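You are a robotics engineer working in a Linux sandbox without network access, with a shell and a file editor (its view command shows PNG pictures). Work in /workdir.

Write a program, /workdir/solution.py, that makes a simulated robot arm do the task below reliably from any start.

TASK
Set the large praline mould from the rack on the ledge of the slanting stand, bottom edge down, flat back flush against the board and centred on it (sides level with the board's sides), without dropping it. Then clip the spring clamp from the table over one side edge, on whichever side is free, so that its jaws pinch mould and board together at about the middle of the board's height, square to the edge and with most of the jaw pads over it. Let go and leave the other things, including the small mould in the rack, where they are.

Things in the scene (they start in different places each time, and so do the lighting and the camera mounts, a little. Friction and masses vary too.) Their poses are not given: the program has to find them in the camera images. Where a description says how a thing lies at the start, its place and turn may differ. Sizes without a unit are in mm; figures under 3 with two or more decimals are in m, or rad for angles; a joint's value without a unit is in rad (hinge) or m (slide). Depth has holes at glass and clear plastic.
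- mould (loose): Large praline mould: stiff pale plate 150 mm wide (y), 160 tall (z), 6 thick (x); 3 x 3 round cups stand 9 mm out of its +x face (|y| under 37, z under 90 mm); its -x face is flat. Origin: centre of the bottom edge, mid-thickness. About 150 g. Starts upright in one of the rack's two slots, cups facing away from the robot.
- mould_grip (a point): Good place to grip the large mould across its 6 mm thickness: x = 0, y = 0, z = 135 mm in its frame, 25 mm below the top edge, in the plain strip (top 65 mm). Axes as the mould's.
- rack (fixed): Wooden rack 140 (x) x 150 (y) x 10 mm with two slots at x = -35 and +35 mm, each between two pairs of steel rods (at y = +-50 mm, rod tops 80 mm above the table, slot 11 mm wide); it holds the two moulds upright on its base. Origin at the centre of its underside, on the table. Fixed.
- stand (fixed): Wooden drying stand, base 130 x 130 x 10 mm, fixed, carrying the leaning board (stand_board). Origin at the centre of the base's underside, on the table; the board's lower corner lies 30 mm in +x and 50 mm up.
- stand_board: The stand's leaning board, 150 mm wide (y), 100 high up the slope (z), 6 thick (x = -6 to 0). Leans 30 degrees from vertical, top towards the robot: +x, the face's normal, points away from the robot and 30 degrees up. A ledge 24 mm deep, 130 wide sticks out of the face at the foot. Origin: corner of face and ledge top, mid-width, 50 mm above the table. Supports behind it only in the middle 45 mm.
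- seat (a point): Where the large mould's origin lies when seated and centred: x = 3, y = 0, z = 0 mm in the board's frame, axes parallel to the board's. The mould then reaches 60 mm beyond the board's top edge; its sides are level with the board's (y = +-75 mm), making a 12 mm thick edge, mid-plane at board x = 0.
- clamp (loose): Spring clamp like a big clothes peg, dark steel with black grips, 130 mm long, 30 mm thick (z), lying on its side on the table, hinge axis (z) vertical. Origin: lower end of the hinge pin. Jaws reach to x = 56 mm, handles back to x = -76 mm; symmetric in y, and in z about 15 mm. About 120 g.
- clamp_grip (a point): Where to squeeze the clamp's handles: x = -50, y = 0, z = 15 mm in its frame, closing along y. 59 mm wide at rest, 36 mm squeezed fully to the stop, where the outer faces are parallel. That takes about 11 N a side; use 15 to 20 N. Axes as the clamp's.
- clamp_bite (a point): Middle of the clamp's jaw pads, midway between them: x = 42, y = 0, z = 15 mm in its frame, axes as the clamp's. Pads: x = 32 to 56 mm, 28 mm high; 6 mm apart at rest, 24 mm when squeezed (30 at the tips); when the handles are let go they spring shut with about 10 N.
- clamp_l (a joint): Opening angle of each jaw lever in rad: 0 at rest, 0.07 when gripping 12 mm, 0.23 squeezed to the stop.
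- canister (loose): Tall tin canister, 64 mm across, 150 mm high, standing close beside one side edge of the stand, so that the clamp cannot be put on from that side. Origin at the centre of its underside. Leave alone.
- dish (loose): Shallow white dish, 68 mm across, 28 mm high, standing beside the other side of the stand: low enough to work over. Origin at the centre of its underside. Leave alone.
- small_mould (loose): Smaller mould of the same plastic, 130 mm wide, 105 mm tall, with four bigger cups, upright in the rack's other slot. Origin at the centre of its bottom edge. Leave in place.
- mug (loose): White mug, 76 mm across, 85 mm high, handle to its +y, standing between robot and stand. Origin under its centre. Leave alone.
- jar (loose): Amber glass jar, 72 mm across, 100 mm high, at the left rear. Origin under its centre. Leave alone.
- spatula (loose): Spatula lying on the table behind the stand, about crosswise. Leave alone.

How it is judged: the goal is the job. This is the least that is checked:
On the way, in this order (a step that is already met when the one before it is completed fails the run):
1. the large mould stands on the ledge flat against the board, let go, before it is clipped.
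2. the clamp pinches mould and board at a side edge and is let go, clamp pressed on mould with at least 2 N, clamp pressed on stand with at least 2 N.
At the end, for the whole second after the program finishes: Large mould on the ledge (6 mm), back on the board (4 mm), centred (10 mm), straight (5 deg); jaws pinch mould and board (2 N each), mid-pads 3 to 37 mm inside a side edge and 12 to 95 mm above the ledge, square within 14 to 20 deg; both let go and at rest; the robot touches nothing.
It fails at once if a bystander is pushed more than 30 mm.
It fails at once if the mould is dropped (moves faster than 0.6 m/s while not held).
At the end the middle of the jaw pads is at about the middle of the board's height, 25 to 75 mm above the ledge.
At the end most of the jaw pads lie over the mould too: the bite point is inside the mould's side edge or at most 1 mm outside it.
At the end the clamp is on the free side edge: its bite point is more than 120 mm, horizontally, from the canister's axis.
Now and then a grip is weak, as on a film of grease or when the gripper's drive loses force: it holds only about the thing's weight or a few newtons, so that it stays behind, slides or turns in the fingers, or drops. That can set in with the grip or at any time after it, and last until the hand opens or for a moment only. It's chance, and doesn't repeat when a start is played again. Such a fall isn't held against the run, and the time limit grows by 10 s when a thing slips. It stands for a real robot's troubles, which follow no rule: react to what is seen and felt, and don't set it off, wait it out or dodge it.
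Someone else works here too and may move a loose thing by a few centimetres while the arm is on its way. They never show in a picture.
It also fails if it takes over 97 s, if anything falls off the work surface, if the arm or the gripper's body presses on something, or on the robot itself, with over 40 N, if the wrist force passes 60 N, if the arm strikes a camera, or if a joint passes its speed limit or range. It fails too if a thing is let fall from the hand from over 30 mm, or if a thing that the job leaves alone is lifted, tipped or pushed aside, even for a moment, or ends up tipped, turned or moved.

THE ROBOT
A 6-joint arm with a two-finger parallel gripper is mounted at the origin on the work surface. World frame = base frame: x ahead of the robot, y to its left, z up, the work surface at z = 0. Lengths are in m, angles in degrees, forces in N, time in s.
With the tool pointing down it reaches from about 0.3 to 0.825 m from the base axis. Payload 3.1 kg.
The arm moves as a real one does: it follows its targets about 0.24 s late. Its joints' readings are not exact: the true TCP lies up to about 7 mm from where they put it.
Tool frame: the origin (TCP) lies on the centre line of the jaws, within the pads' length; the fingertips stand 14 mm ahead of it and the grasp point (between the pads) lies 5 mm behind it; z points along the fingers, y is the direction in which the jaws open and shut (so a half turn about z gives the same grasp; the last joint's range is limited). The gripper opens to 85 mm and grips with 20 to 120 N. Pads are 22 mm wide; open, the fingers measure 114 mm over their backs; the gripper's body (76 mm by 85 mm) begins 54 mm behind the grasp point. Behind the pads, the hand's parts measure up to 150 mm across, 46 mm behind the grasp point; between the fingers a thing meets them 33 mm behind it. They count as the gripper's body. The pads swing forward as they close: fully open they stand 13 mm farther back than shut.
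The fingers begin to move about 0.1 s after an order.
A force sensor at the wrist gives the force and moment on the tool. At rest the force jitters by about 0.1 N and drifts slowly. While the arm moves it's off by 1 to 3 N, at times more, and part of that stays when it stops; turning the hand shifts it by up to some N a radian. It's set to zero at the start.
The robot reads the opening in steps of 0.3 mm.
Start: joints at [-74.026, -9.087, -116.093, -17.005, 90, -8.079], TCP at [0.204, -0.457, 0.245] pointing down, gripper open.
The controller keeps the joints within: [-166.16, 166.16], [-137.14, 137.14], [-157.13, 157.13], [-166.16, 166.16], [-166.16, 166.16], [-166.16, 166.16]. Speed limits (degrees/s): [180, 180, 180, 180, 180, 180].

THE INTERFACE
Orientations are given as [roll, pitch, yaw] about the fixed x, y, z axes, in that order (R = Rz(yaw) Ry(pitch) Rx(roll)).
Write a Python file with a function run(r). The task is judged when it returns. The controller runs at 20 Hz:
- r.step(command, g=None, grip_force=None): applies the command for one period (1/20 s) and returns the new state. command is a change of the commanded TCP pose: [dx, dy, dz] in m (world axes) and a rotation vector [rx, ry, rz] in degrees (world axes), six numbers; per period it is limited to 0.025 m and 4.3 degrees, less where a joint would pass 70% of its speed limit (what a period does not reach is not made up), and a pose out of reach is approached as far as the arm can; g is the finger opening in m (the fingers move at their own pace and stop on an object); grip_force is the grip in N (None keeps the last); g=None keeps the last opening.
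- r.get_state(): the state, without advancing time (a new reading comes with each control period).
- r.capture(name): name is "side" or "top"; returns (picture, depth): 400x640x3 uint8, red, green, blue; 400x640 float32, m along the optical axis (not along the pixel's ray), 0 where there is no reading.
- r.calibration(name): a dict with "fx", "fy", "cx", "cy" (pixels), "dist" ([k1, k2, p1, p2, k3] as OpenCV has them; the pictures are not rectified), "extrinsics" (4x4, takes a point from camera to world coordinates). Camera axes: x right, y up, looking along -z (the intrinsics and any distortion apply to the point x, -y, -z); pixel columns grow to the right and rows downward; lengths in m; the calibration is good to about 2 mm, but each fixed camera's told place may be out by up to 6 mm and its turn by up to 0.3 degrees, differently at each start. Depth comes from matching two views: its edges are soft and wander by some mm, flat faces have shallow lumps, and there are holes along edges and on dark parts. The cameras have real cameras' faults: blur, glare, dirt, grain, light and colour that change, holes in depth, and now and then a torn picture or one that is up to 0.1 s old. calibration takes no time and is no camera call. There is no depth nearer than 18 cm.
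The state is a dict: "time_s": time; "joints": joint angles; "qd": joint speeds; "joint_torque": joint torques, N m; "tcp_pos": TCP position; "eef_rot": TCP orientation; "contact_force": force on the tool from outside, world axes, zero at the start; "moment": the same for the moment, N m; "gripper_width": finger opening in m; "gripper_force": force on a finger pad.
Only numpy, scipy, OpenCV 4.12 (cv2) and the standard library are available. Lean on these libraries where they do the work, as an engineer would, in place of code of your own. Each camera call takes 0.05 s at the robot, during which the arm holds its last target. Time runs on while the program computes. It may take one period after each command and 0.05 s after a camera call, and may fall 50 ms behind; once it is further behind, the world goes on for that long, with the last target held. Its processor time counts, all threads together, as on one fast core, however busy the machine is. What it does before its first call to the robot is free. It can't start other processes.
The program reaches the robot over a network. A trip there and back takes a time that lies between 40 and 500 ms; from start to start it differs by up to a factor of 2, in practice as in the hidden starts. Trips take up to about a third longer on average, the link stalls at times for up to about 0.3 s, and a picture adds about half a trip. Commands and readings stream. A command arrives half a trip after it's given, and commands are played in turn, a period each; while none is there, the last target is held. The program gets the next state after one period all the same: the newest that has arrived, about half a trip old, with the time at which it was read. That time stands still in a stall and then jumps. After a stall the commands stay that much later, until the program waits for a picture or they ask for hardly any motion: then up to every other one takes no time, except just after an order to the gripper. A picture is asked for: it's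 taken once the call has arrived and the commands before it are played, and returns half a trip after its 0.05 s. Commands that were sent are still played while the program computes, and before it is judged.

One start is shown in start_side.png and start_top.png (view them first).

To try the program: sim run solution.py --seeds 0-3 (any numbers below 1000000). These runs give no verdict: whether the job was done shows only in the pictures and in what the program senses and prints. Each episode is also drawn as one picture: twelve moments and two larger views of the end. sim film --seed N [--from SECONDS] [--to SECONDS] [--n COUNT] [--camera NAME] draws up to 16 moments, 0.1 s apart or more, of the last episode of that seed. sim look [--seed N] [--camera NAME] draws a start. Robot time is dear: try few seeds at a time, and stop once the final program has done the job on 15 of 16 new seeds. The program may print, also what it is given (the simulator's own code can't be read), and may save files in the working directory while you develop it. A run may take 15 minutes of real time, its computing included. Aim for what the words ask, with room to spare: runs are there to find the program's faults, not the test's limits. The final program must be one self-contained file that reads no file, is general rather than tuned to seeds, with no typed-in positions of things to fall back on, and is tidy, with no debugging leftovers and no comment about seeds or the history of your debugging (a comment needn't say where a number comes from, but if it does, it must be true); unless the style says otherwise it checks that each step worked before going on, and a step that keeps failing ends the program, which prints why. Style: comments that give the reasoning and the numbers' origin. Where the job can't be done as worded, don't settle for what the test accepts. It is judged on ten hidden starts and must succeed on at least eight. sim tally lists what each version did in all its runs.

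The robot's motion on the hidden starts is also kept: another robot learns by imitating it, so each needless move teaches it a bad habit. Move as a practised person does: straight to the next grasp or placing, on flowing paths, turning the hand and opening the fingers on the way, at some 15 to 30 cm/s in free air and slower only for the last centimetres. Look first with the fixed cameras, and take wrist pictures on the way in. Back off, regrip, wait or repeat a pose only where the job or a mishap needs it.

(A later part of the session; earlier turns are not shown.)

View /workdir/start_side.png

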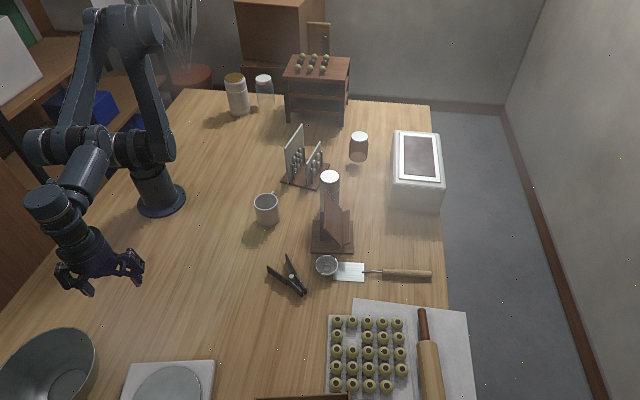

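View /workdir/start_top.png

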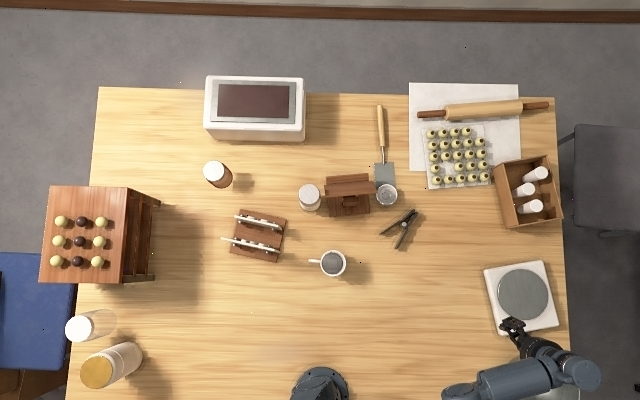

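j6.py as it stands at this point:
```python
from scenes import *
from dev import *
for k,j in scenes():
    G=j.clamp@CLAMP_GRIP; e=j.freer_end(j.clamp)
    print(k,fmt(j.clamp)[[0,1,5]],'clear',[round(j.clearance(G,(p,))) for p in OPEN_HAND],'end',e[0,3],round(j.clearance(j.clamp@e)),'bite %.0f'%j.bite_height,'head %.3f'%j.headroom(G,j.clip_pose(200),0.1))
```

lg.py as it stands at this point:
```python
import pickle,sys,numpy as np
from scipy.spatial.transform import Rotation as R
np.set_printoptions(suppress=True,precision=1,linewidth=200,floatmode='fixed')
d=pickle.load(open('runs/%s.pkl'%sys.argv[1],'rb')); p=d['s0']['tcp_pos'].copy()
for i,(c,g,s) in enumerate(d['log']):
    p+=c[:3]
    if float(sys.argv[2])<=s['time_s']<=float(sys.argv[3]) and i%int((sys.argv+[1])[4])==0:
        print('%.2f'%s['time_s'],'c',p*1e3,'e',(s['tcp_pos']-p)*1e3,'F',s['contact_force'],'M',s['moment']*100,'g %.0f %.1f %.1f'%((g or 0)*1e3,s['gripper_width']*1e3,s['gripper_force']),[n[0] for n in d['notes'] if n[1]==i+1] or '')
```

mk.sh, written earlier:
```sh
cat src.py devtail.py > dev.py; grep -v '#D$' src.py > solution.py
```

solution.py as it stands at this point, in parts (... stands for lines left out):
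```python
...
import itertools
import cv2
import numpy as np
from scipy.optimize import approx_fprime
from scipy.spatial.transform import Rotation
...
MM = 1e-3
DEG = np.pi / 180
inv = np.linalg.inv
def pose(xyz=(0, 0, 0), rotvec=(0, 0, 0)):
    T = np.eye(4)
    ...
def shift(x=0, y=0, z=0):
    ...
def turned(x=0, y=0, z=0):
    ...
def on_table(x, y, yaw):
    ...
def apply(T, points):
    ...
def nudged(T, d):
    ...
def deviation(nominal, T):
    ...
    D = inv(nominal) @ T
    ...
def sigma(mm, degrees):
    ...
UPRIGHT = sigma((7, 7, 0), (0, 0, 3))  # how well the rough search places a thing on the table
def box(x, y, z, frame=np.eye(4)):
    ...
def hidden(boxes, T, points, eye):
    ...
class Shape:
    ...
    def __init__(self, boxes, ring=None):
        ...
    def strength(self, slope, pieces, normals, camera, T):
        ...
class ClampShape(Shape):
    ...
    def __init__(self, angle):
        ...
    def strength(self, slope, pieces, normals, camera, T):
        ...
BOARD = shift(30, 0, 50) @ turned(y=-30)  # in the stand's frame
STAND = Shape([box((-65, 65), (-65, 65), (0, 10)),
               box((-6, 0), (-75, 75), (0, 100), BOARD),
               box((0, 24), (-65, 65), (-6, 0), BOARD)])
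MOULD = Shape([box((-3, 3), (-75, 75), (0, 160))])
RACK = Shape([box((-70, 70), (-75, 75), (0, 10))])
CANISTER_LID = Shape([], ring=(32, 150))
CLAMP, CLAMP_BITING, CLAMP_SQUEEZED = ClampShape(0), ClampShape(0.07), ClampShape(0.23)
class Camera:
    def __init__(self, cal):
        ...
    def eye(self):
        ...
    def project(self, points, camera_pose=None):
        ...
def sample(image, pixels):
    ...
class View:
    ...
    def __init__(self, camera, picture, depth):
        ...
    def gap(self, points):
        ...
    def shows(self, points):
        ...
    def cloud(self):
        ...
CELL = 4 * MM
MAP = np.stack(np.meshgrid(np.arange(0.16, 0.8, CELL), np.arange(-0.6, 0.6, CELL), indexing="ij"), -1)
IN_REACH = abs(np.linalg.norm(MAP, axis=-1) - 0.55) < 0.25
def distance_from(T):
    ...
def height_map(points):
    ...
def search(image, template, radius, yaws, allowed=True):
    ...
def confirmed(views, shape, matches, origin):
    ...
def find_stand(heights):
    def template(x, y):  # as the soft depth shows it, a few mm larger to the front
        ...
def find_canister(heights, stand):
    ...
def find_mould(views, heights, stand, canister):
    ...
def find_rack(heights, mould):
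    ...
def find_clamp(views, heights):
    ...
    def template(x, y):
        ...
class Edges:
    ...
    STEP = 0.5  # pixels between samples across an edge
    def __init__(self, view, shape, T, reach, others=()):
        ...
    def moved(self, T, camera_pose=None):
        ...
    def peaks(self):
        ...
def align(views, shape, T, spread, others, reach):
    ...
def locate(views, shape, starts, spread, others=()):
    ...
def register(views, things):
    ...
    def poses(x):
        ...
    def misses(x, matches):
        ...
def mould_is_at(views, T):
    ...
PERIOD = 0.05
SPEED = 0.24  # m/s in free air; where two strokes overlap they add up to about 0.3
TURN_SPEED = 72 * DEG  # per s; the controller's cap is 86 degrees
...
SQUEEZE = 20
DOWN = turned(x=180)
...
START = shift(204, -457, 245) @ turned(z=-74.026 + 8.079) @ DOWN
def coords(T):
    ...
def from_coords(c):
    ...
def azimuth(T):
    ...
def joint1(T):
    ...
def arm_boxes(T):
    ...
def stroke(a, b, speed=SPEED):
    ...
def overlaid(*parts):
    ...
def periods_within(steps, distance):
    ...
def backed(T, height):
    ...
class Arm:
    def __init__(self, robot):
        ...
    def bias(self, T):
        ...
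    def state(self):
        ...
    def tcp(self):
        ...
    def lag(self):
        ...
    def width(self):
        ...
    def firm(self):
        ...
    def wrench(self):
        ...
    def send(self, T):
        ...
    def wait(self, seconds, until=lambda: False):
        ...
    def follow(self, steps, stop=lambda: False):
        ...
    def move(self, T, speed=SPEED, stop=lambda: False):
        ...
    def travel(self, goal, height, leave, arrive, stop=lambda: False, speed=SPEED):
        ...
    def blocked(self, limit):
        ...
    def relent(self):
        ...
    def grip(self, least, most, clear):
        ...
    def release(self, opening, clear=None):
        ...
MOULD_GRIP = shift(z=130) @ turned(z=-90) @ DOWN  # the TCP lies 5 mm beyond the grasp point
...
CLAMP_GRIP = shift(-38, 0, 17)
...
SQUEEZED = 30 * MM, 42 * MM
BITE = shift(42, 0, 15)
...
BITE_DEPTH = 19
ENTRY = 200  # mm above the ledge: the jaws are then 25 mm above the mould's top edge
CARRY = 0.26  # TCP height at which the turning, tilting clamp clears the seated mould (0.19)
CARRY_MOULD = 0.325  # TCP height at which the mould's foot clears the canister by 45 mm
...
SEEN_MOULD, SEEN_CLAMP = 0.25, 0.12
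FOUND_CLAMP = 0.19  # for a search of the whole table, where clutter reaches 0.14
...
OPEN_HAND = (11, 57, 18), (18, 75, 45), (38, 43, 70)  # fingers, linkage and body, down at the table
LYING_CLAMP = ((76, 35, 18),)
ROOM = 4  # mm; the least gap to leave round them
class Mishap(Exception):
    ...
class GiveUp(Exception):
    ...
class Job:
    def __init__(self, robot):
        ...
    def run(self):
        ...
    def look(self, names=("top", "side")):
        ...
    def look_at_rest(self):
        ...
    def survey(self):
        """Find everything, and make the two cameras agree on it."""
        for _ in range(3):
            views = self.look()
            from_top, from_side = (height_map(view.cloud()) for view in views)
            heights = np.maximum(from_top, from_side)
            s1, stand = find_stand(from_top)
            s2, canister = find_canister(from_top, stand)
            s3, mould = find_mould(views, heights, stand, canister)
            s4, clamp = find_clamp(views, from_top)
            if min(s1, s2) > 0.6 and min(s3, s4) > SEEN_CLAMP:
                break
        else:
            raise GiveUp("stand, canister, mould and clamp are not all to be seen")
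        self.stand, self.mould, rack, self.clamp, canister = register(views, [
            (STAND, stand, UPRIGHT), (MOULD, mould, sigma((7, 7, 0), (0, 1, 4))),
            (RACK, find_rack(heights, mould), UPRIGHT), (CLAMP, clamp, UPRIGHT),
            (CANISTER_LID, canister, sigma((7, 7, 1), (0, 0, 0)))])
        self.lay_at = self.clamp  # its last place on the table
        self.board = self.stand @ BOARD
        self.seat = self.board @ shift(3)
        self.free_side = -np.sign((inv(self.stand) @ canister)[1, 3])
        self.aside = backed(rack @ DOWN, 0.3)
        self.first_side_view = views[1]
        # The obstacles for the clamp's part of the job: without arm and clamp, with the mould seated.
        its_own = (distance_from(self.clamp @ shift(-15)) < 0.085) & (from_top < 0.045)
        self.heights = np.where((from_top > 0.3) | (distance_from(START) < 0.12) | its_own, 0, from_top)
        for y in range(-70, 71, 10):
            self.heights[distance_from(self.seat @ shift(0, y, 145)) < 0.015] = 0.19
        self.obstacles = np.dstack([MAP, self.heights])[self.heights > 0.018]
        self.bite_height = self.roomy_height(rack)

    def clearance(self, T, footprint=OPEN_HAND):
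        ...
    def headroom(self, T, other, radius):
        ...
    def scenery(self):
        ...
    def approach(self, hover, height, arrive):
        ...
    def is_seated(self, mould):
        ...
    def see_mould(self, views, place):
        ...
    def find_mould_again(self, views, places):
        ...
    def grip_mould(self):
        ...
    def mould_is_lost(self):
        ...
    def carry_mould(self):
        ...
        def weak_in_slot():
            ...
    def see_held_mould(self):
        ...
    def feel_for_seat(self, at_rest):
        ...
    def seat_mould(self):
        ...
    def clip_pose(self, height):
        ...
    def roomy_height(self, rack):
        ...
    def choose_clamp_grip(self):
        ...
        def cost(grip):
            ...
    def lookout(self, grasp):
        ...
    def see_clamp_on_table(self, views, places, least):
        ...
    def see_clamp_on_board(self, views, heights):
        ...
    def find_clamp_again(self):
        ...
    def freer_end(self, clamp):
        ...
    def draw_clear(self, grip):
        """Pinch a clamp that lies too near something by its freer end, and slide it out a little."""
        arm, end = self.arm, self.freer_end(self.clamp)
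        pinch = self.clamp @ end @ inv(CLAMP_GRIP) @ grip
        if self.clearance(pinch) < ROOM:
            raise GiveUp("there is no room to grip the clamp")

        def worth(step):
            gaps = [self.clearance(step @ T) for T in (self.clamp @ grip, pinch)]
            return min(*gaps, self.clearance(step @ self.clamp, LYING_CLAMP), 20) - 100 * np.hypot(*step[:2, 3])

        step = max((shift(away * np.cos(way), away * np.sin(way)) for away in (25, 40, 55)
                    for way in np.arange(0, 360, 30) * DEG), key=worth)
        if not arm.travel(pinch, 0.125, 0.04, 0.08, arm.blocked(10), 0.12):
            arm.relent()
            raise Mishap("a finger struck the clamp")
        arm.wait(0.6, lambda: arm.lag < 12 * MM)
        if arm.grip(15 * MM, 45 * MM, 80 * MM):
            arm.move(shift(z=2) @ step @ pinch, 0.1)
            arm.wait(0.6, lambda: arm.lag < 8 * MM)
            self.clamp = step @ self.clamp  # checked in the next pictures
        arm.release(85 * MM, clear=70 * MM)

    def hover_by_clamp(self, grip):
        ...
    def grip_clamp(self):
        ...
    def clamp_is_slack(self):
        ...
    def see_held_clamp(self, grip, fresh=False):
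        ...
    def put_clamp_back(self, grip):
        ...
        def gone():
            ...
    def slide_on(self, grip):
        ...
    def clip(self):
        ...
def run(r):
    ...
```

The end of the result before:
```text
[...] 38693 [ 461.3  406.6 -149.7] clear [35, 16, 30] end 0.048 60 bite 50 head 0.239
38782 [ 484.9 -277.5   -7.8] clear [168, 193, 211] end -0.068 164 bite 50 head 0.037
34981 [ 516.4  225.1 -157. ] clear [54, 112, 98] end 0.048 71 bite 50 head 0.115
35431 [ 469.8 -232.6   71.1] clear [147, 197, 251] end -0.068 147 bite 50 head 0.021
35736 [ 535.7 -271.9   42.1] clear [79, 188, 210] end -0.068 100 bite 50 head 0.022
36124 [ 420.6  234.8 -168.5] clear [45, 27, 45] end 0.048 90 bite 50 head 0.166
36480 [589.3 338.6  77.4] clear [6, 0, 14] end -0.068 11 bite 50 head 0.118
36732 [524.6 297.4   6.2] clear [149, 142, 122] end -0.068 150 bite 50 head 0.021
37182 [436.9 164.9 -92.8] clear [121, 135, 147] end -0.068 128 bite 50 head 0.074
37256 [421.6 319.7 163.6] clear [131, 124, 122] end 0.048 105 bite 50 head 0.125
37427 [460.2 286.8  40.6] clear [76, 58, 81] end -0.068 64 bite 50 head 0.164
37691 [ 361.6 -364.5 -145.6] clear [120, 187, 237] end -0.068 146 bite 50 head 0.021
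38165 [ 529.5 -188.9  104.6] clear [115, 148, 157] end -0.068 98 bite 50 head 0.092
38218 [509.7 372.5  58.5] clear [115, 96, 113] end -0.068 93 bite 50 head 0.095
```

```bash
cd /workdir && python - <<'E'
s=open('src.py').read()
a='''        its_own = (distance_from(self.clamp @ shift(-15)) < 0.085) & (from_top < 0.045)
        self.heights = np.where((from_top > 0.3) | (distance_from(START) < 0.12) | its_own, 0, from_top)
'''
b='''        heights = height_map(views[0].cloud())  # anew, with the corrected camera
        by_clamp = abs(apply(inv(self.clamp @ shift(-10)), np.dstack([MAP, heights]))) < (0.08, 0.047, 0.045)
        self.heights = np.where((heights > 0.3) | (distance_from(START) < 0.12) | by_clamp.all(-1), 0, heights)
'''
assert a in s
open('src.py','w').write(s.replace(a,b))
E
sh mk.sh; OMP_NUM_THREADS=1 python j6.py | awk '{print}' | cut -c1-110; sim run dev.py --seeds 4,100,101; sim tally | tail -2
```

```text
c0_868 [ 516.4  226.1 -157. ] clear [64, 113, 99] end 0.048 73 bite 50 head 0.114
c1_869 [460.2 286.8  40.6] clear [76, 58, 81] end -0.068 64 bite 50 head 0.164
c2_865 [ 421.   235.9 -168.4] clear [43, 28, 46] end 0.048 90 bite 50 head 0.165
c3_866 [524.2 298.    6.1] clear [146, 139, 119] end -0.068 149 bite 50 head 0.023
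34661 [465.2 216.1 -73.4] clear [61, 46, 54] end -0.068 72 bite 50 head 0.192
35087 [567.  273.3 -79.6] clear [17, 0, 31] end 0.048 59 bite 50 head 0.119
35677 [ 400.6 -218.2   34.4] clear [71, 53, 145] end -0.068 77 bite 50 head 0.117
35723 [ 359.  -333.    31.8] clear [90, 108, 185] end 0.048 143 bite 50 head 0.024
35976 [583.3 207.6   4.9] clear [104, 95, 81] end -0.068 69 bite 50 head 0.085
36018 [437.  247.7  91.7] clear [58, 46, 56] end 0.048 123 bite 50 head 0.152
36072 [480.4 282.1 116.4] clear [77, 57, 88] end 0.048 97 bite 50 head 0.066
36940 [441.6 351.7  50.5] clear [153, 138, 141] end -0.068 163 bite 50 head 0.026
37046 [ 524.8 -310.7   -5.3] clear [58, 43, 73] end -0.068 61 bite 50 head 0.122
38096 [ 556.4 -270.9  -41.3] clear [109, 91, 125] end -0.068 91 bite 50 head 0.088
38176 [ 465.8 -275.6   49.9] clear [154, 204, 224] end -0.068 145 bite 50 head 0.025
38338 [ 456.4 -281.7 -125.8] clear [123, 109, 187] end 0.048 142 bite 50 head 0.060
38410 [447.6 226.6 -63.8] clear [186, 168, 172] end -0.068 175 bite 50 head 0.066
38662 [ 365.7 -428.4  -36.4] clear [46, 105, 147] end -0.068 70 bite 50 head 0.051
38693 [ 461.3  406.6 -149.7] clear [35, 17, 35] end 0.048 64 bite 50 head 0.238
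38782 [ 484.9 -277.5   -7.8] clear [170, 193, 211] end -0.068 167 bite 50 head 0.037
34981 [ 516.4  225.1 -157. ] clear [61, 112, 98] end 0.048 78 bite 50 head 0.115
35431 [ 469.8 -232.6   71.1] clear [145, 201, 248] end -0.068 145 bite 50 head 0.023
35736 [ 535.7 -271.9   42.1] clear [82, 185, 206] end -0.068 104 bite 50 head 0.023
36124 [ 420.6  234.8 -168.5] clear [44, 27, 45] end 0.048 90 bite 50 head 0.166
36480 [589.3 338.6  77.4] clear [1, 0, 13] end 0.048 11 bite 50 head 0.118
36732 [524.6 297.4   6.2] clear [146, 139, 119] end -0.068 149 bite 50 head 0.023
37182 [436.9 164.9 -92.8] clear [129, 139, 152] end -0.068 127 bite 50 head 0.074
37256 [421.6 319.7 163.6] clear [131, 124, 122] end 0.048 102 bite 50 head 0.125
37427 [460.2 286.8  40.6] clear [77, 58, 81] end -0.068 64 bite 50 head 0.164
37691 [ 361.6 -364.5 -145.6] clear [116, 187, 235] end -0.068 143 bite 50 head 0.024
38165 [ 529.5 -188.9  104.6] clear [111, 149, 157] end -0.068 99 bite 50 head 0.092
38218 [509.7 372.5  58.5] clear [114, 94, 121] end -0.068 93 bite 50 head 0.095
seed 4: ran (30.59 s, 0.93 s of it while the program computed)
  peaks (forces smoothed over 0.04 s; joint_speed as a share of its limit): {'wrist_N': 19.9, 'joint_speed': 0.51}
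  printed:
    id 35087
      0.8 scene [629.    5.  -10.4] [ 485.7 -215.3  -14.1] [566.5 274.8 -80.1] -1.0 [0.91 0.83 0.52 0.25] 50.0
      3.2 mould [-0.5  0.2  0.  -0.1  0.1  0.3] 0.54 True
      8.5 held [-2.4  3.   0.4  0.5 -0.4 -0.4] 0.56
     10.6 board [ 1.269 -0.266  1.652 -0.016 -0.464 -0.032] [-1.2  0.6  1.1  0.   1.7 -0. ]
     10.8 ledge [ 1.534 -0.683  6.288 -0.2   -1.313  0.002] [-1.9  0.4  0.2  0.   1.7 -0. ]
     10.9 release [-1.8  0.2  0.1  0.   1.7 -0.1]
     11.2 lookout [0.   0.12 0.12 0.12 0.23 0.23 0.23 0.37 0.55]
     13.8 mould [ 3.9 -3.  -1.  -0.2 -1.5  0. ] 0.55 True
     13.9 clamp [-0.8  0.4  0.   0.   0.   0.4] 0.25
     17.6 lookout [0.   0.12 0.12 0.12 0.12 0.12 0.23 0.23 0.23 0.23 0.58]
     19.1 mould [ 3.9 -3.1 -1.1 -0.2 -1.5 -0.1] 0.56 True
     19.2 clamp [ 3.8 -1.9  0.   0.   0.  -3.8] 0.22
     25.5 heldclamp [ 3.   6.5  0.3  0.2 -1.2  0.6] 0.30 0.30 [-41.   -5.6  18.5]
     27.7 heldclamp [ 2.4  1.3 -1.9 -0.  -0.4  0.5] 0.27 0.28 [-43.4  -6.1  21. ]
     29.2 onboard [-2.   1.  -4.7 -0.   3.9 -0. ] 0.29 152 16
     29.2 mould [ 1.3 -2.9 -0.1 -0.  -0.4 -0.3] 0.54 True
    Clipped 17 mm inside the edge and 45 mm above the ledge, 4 degrees off square.
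seed 100: ran (26.89 s, 0.82 s of it while the program computed)
  peaks (forces smoothed over 0.04 s; joint_speed as a share of its limit): {'wrist_N': 16.25, 'joint_speed': 0.3}
  printed:
    id 37691
      0.8 scene [626.7 116.9   7.8] [491.2 351.9  12.4] [ 362.2 -364.6 -145.1] 1.0 [0.95 0.82 0.56 0.23] 50.0
      5.1 mould [-2.5 28.2  0.1 -0.   0.6 -1.1] 0.61 False
     10.3 held [-0.4 -9.8 -2.6 -3.4 -0.4 -0.2] 0.53
     11.4 board [ 1.034 -0.186  0.832 -0.018 -0.264  0.018] [ 1.3 -3.9  5.4 -0.3  1.9 -0.3]
     11.8 ledge [-2.122 -2.01   4.811 -0.522 -0.203 -0.184] [ 1.1 -2.1  2.6 -0.2  1.9 -0.2]
     11.9 release [ 1.4 -2.1  2.5 -0.2  1.9 -0.1]
     12.2 lookout [0.19 0.37 0.34 0.29 0.14 0.26 0.26 0.45 0.47 0.26 0.23 0.26 0.23 0.23 0.23 0.47 0.5 ]
     15.6 mould [-0.5  0.4 -0.7  0.   0.2 -0.1] 0.55 True
     15.6 clamp [ 0.3 -0.2  0.   0.   0.  -0.9] 0.30
     21.8 heldclamp [ 9.4 -7.  -1.1 -0.2 -0.9 -1. ] 0.26 0.28 [-47.4   5.4  19.5]
     24.0 heldclamp [ 0.  -0.  -0.1 -0.1 -0.7 -1. ] 0.27 0.32 [-47.5   3.9  20.8]
     25.5 onboard [-3.2 -1.1  2.9  0.  -1.1  0. ] 0.30 114 18
     25.6 mould [-0.9  0.5 -1.  -0.1  0.5 -0.1] 0.50 True
    Clipped 16 mm inside the edge and 53 mm above the ledge, 1 degrees off square.
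seed 101: ran (30.58 s, 0.92 s of it while the program computed)
  peaks (forces smoothed over 0.04 s; joint_speed as a share of its limit): {'wrist_N': 24.33, 'joint_speed': 0.44}
  printed:
    id 36480
      0.7 scene [ 584.6 -100.3   -8.2] [ 433.2 -312.2  -11.2] [589.3 338.6  77.4] 1.0 [0.93 0.87 0.5  0.28] 50.0
      2.4 mould [ 0.1 -0.2 -0.  -0.1 -0.  -0. ] 0.51 True
      7.7 held [-0.3 -1.   1.9 -0.3 -0.5  0.1] 0.54
      9.2 board [ 1.032  0.221  1.08  -0.099 -0.336  0.07 ] [ 0.2  0.4  3.7 -0.   1.9  0. ]
      9.6 ledge [-0.685  1.053  4.344 -0.053 -0.384  0.116] [ 0.1  0.3  2.5 -0.   1.8  0. ]
      9.7 release [0.2 0.4 2.4 0.  1.8 0. ]
     10.2 lookout [0.   0.12 0.23 0.23 0.4 ]
     13.4 mould [-0.5  0.1 -0.4 -0.1  0.1  0.6] 0.53 True
     13.5 clamp [-0.2 -0.5  0.   0.   0.  -0.2] 0.27
     17.4 lookout [0.33 0.12 0.12 0.44 0.71 0.72 0.23 0.23 0.23 0.53 0.76]
     18.6 mould [-0.4 -0.2 -0.2 -0.1  0.1  0.4] 0.53 True
     18.7 clamp [-3.8 -9.7  0.   0.   0.  -5.1] 0.27
     25.4 heldclamp [15.1 -1.4 -4.9 -0.2  1.1  0.5] 0.32 0.33 [-53.2   2.3  20.1]
     27.6 heldclamp [ 0.4  1.6 -0.4 -0.2  0.2  0.2] 0.27 0.28 [-53.6   1.   20.2]
     29.2 onboard [-3.3  0.2 -7.7 -0.   7.1  0. ] 0.36 158 12
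     29.2 mould [ 0.2 -0.1 -0.3 -0.1 -0.1  0.4] 0.48 True
    Clipped 16 mm inside the edge and 42 mm above the ledge, 7 degrees off square.
seed 4 drawn, picture: /workdir/pics/film_60_4.png
seed 100 drawn, picture: /workdir/pics/film_60_100.png
seed 101 drawn, picture: /workdir/pics/film_60_101.png
3 run
version 17, dev.py: 3 runs, on seeds 4,100-101; peak wrist force 24 N, highest fall 0 mm, largest shift of a thing to be left alone 0 mm
The program as it stands hasn't run.
```

```bash
cd /workdir && sim film --seed 101 --from 13 --to 21 --n 16 --camera side; (cat dev.py; echo "Job.freer_end=lambda s,c: shift(-68,0,21)") > inj0.py; sim run inj0.py --seeds 101; sim tally | tail -2; python lg.py 36480 13 21 4
```

View /workdir/pics/part_2_101.png

```text
picture: /workdir/pics/part_2_101.png
seed 101: ran (30.51 s, 0.88 s of it while the program computed)
  peaks (forces smoothed over 0.04 s; joint_speed as a share of its limit): {'wrist_N': 22.56, 'joint_speed': 0.45}
  printed:
    id 36480
      0.7 scene [ 584.6 -100.3   -8.2] [ 433.2 -312.2  -11.2] [589.3 338.6  77.4] 1.0 [0.93 0.87 0.5  0.28] 50.0
      2.4 mould [ 0.1 -0.1 -0.  -0.1  0.   0.1] 0.50 True
      7.6 held [-2.1 -1.9 -0.5 -0.1 -0.2 -0.5] 0.54
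      9.8 board [ 0.573 -0.307  1.639 -0.044 -0.408 -0.054] [-2.2  0.2  0.6 -0.   1.8  0. ]
     10.1 ledge [ 1.755 -0.504  5.146 -0.194 -1.131 -0.055] [-2.8  0.3 -0.1 -0.   1.7 -0. ]
     10.2 release [-2.8  0.3 -0.2 -0.   1.7 -0. ]
     10.6 lookout [0.   0.12 0.23 0.23 0.4 ]
     13.8 mould [-0.7  0.8 -0.6 -0.2  0.2  0.6] 0.51 True
     13.9 clamp [-0.7 -0.5  0.   0.   0.  -0.3] 0.27
     17.4 lookout [0.33 0.12 0.12 0.44 0.71 0.72 0.23 0.23 0.23 0.53 0.76]
     18.7 mould [-1.1  0.5 -0.4 -0.2  0.2  0.5] 0.51 True
     18.8 clamp [ 2.6 -3.6  0.   0.   0.  -1. ] 0.27
     25.4 heldclamp [15.  -0.9 -4.8 -0.2  1.2  0.6] 0.31 0.32 [-53.1   1.9  19.8]
     27.6 heldclamp [-0.4  1.1 -0.2 -0.1 -0.1  0.2] 0.29 0.29 [-52.7   1.2  20.2]
     29.1 onboard [-3.5  0.4 -7.8  0.   7.1  0. ] 0.35 150 13
     29.2 mould [-0.1  1.3 -0.3 -0.1 -0.1  0.2] 0.49 True
    Clipped 15 mm inside the edge and 42 mm above the ledge, 7 degrees off square.
seed 101 drawn, picture: /workdir/pics/film_61_101.png
1 run
version 18, inj0.py: 1 runs, on seeds 101; peak wrist force 23 N, highest fall 0 mm, largest shift of a thing to be left alone 0 mm
The program as it stands hasn't run.
13.15 c [578.6 303.6 125.1] e [-11.4 -77.9 103.3] F [-0.2 -1.1  0.8] M [-0.7  8.1  4.0] g 85 84.9 0.0 
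13.34 c [578.6 303.6 118.7] e [ -4.9 -39.0  70.9] F [0.8 0.7 0.2] M [2.4 3.9 3.7] g 85 84.9 0.0 ['mould', 'clamp']
14.20 c [574.5 284.5 114.1] e [ 3.8 17.1  9.2] F [ 1.1  0.2 -0.1] M [-0.6  3.6  3.9] g 85 84.9 0.0 
14.38 c [572.1 273.7  96.4] e [ 5.1 23.5 24.6] F [2.0 0.1 0.3] M [3.8 4.6 4.5] g 85 84.9 0.0 
14.59 c [572.1 273.7  73.4] e [ 2.5  2.9 35.8] F [-0.1  0.1 -0.5] M [-2.9  5.5  2.5] g 85 84.9 0.0 
14.79 c [572.1 273.7  50.2] e [ 3.0 -4.1 42.1] F [ 0.2  0.7 -0.6] M [1.9 5.3 3.7] g 85 84.9 0.0 
15.00 c [572.1 273.7  27.6] e [ 1.2 -3.0 39.3] F [ 2.0  1.3 -1.6] M [-0.7  2.6  3.4] g 85 84.9 0.0 
15.20 c [572.1 273.7  14.2] e [ 0.6 -2.7 29.3] F [ 1.5  0.2 -0.5] M [-0.0  3.1  4.5] g 85 84.9 0.0 
15.39 c [572.1 273.7  12.7] e [ 0.3 -2.7 13.5] F [ 1.4  0.4 -0.2] M [-0.9  2.9  2.5] g 85 84.9 0.0 
15.60 c [572.1 273.7  12.7] e [ 0.4 -2.6  6.5] F [ 1.2  0.4 -0.0] M [-2.0  2.7  2.8] g 0 81.6 0.0 
15.80 c [572.1 273.7  12.7] e [ 2.8 -3.0  8.1] F [-0.7 -0.9 14.0] M [-5.5 24.1  2.0] g 0 53.8 10.4 
16.00 c [572.0 273.7  12.7] e [ 3.6 -3.5  8.4] F [ 0.1 -1.9 14.6] M [-22.2  20.9   3.1] g 0 34.7 19.4 
16.18 c [564.8 273.7  13.1] e [10.8 -3.5  8.1] F [ 0.4 -2.0 14.6] M [-28.3  16.8   2.4] g 0 34.7 19.4 
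16.39 c [547.7 273.6  13.9] e [26.4 -3.5  7.2] F [ 6.5  0.8 15.2] M [ 25.8 -97.3  -7.0] g 0 34.7 19.6 
16.60 c [534.0 273.6  14.6] e [27.2 -2.8  6.5] F [ 5.8  1.5 14.3] M [ 39.2 -95.2  -6.3] g 0 34.7 19.6 
16.80 c [532.1 273.6  14.7] e [14.1 -2.5  6.5] F [ 6.0  2.0 13.5] M [ 40.1 -96.3  -4.0] g 0 34.7 19.7 
16.98 c [532.1 273.6  14.7] e [ 7.0 -2.4  6.6] F [ 5.5  2.2 13.0] M [ 41.3 -97.8  -4.3] g 0 34.7 19.7 
17.19 c [532.1 273.6  14.7] e [ 4.6 -2.4  6.4] F [4.7 1.5 9.4] M [ 25.1 -55.4   2.1] g 85 36.0 5.8 
17.38 c [532.1 273.6  14.7] e [ 0.2 -2.1  2.5] F [ 1.5  0.3 -0.8] M [-3.8 -0.7  1.4] g 85 63.9 4.5 
17.59 c [532.1 273.6  25.3] e [-0.3 -1.8 -7.9] F [ 1.3  0.3 -0.1] M [0.0 2.0 2.9] g 85 84.9 0.0 
17.79 c [532.1 273.6  59.6] e [ -0.7  -2.0 -37.0] F [1.5 0.1 0.2] M [-0.3  2.5  5.3] g 85 84.9 0.0 
18.00 c [532.6 278.1  63.7] e [ -2.7  -6.9 -17.5] F [ 0.8  0.1 -0.2] M [-0.9  3.2  3.9] g 85 84.9 0.0 
18.19 c [536.6 316.3  63.7] e [ -5.7 -43.4  -1.9] F [ 0.5  0.2 -0.3] M [-1.6  2.2  3.7] g 85 84.9 0.0 
18.40 c [538.8 337.7  63.7] e [ -2.5 -41.9   7.2] F [ 1.4 -0.1  1.8] M [-1.9  2.3  3.6] g 85 84.9 0.0 ['mould', 'clamp']
19.00 c [541.0 316.6  61.1] e [-2.7 19.3  7.2] F [1.3 0.1 0.0] M [-1.2  2.1  3.2] g 85 84.9 0.0 
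19.21 c [542.2 304.7  48.0] e [-3.3 24.4 17.6] F [ 1.3 -0.3  0.6] M [0.7 0.4 3.7] g 85 84.9 0.0 
19.42 c [542.2 304.7  30.2] e [ 2.1  0.5 28.4] F [ 0.7 -0.3  0.2] M [-2.9  6.0  2.9] g 85 84.9 0.0 
19.61 c [542.2 304.7  13.5] e [ 1.9 -2.6 32.5] F [1.0 0.8 0.3] M [1.2 3.8 4.1] g 85 84.9 0.0 
19.82 c [542.2 304.7   6.1] e [ 0.6 -2.3 21.3] F [ 1.3 -0.0 -0.8] M [-2.0  3.1  3.2] g 85 84.9 0.0 
20.00 c [542.2 304.7   7.7] e [ 0.1 -2.2  8.1] F [ 1.3 -0.2 -0.3] M [-0.8  3.7  4.5] g 0 84.9 0.0 
20.21 c [542.2 304.7  11.7] e [-0.0 -2.1  0.4] F [ 0.8  0.2 -0.1] M [-0.5  4.3  3.8] g 0 70.4 0.0 
20.42 c [542.2 304.7  11.7] e [ 1.3 -1.6  2.9] F [-4.7 -2.6 14.8] M [-39.2 120.0  17.7] g 0 39.6 15.9 
20.62 c [542.2 304.7  18.3] e [ 1.1 -1.2 -3.4] F [1.9 0.6 7.0] M [11.0 -7.7 11.2] g 0 35.8 20.3 
20.81 c [542.2 304.7  51.9] e [ -0.9  -1.9 -36.5] F [ 1.1  0.8 -1.9] M [ 6.8 -2.8  3.0] g 0 35.8 19.6
```

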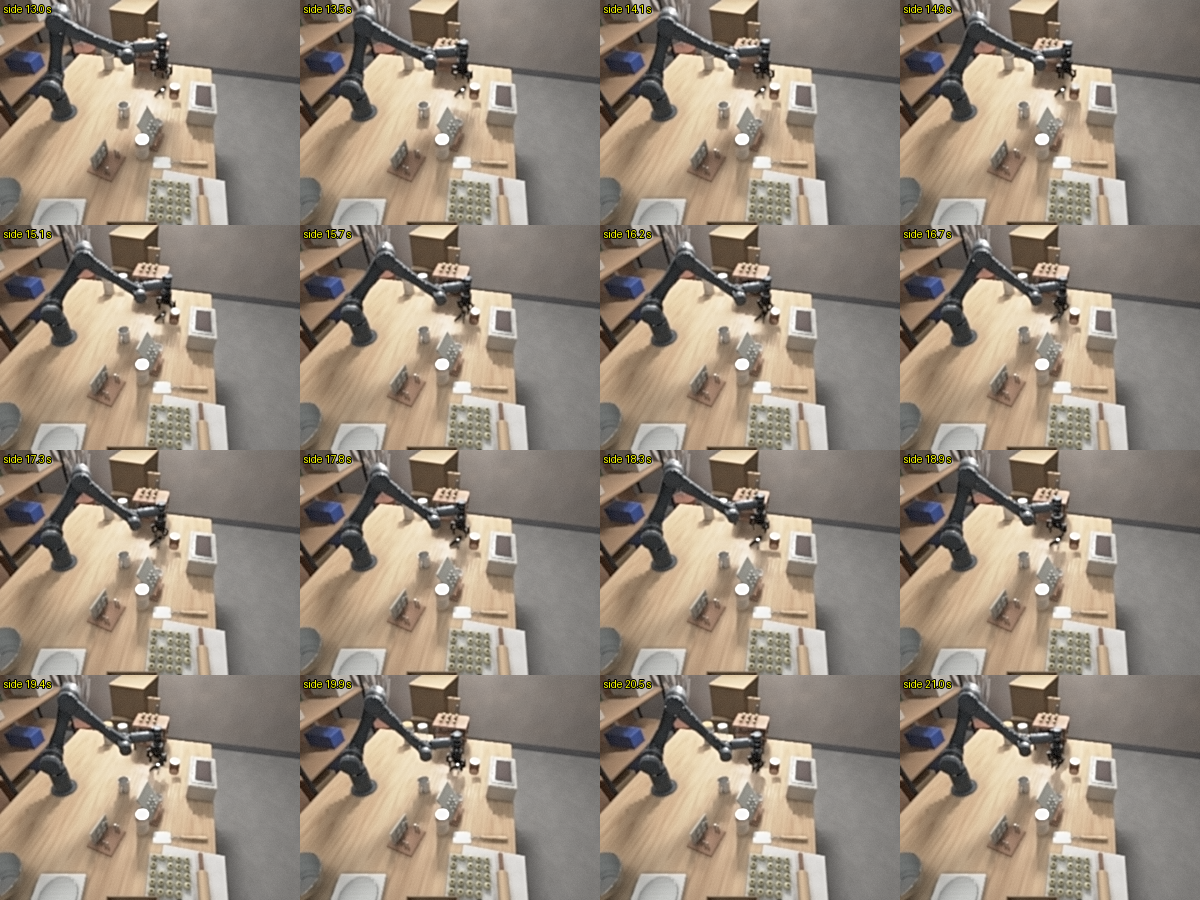

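```bash
cd /workdir && python - <<'E'
s=open('src.py').read()
a="            arm.move(shift(z=2) @ step @ pinch, 0.1)\n"
b="            arm.move(shift(z=6) @ step @ pinch, 0.1)  # the closing pads have pressed it on the table\n"
assert a in s
open('src.py','w').write(s.replace(a,b))
E
sh mk.sh; grep -n "note(\|#D\|has_room" solution.py; awk 'length>115{print FILENAME": "FNR": "length}' solution.py; sim run solution.py --seeds 200-207 | grep -v drawn; sim tally | tail -1
```

```text
seed 200: ran (26.55 s, 0.65 s of it while the program computed)
  peaks (forces smoothed over 0.04 s; joint_speed as a share of its limit): {'wrist_N': 13.87, 'joint_speed': 0.48}
  printed:
    Clipped 18 mm inside the edge and 46 mm above the ledge, 2 degrees off square.
seed 201: ran (23.82 s, 0.6 s of it while the program computed)
  peaks (forces smoothed over 0.04 s; joint_speed as a share of its limit): {'wrist_N': 11.93, 'joint_speed': 0.48}
  printed:
    Clipped 16 mm inside the edge and 50 mm above the ledge, 1 degrees off square.
seed 202: ran (26.33 s, 0.66 s of it while the program computed)
  peaks (forces smoothed over 0.04 s; joint_speed as a share of its limit): {'wrist_N': 15.22, 'joint_speed': 0.55}
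  printed:
    Clipped 16 mm inside the edge and 48 mm above the ledge, 2 degrees off square.
seed 203: ran (27.5 s, 0.67 s of it while the program computed)
  peaks (forces smoothed over 0.04 s; joint_speed as a share of its limit): {'wrist_N': 24.43, 'joint_speed': 0.36}; upsets: ['clamp was moved 23 mm at 16.4 s']
  printed:
    Clipped 14 mm inside the edge and 49 mm above the ledge, 1 degrees off square.
seed 204: ran (26.33 s, 0.59 s of it while the program computed)
  peaks (forces smoothed over 0.04 s; joint_speed as a share of its limit): {'wrist_N': 12.25, 'joint_speed': 0.34}
  printed:
    Clipped 16 mm inside the edge and 50 mm above the ledge, 2 degrees off square.
seed 205: ran (27.53 s, 0.57 s of it while the program computed)
  peaks (forces smoothed over 0.04 s; joint_speed as a share of its limit): {'wrist_N': 11.05, 'joint_speed': 0.32}; upsets: ['clamp was moved 21 mm at 15.7 s']
  printed:
    Clipped 14 mm inside the edge and 46 mm above the ledge, 3 degrees off square.
seed 206: ran (24.43 s, 0.53 s of it while the program computed)
  peaks (forces smoothed over 0.04 s; joint_speed as a share of its limit): {'wrist_N': 14.58, 'joint_speed': 0.33}; upsets: ['clamp was moved 22 mm at 13.1 s']
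  printed:
    Clipped 18 mm inside the edge and 53 mm above the ledge, 1 degrees off square.
seed 207: ran (27.08 s, 0.57 s of it while the program computed)
  peaks (forces smoothed over 0.04 s; joint_speed as a share of its limit): {'wrist_N': 11.06, 'joint_speed': 0.37}; upsets: ['clamp was moved 16 mm at 14.3 s']
  printed:
    Clipped 16 mm inside the edge and 50 mm above the ledge, 2 degrees off square.
8 run
version 19, solution.py as it stands: 8 runs, on seeds 200-207; peak wrist force 24 N, highest fall 0 mm, largest shift of a thing to be left alone 0 mm
```

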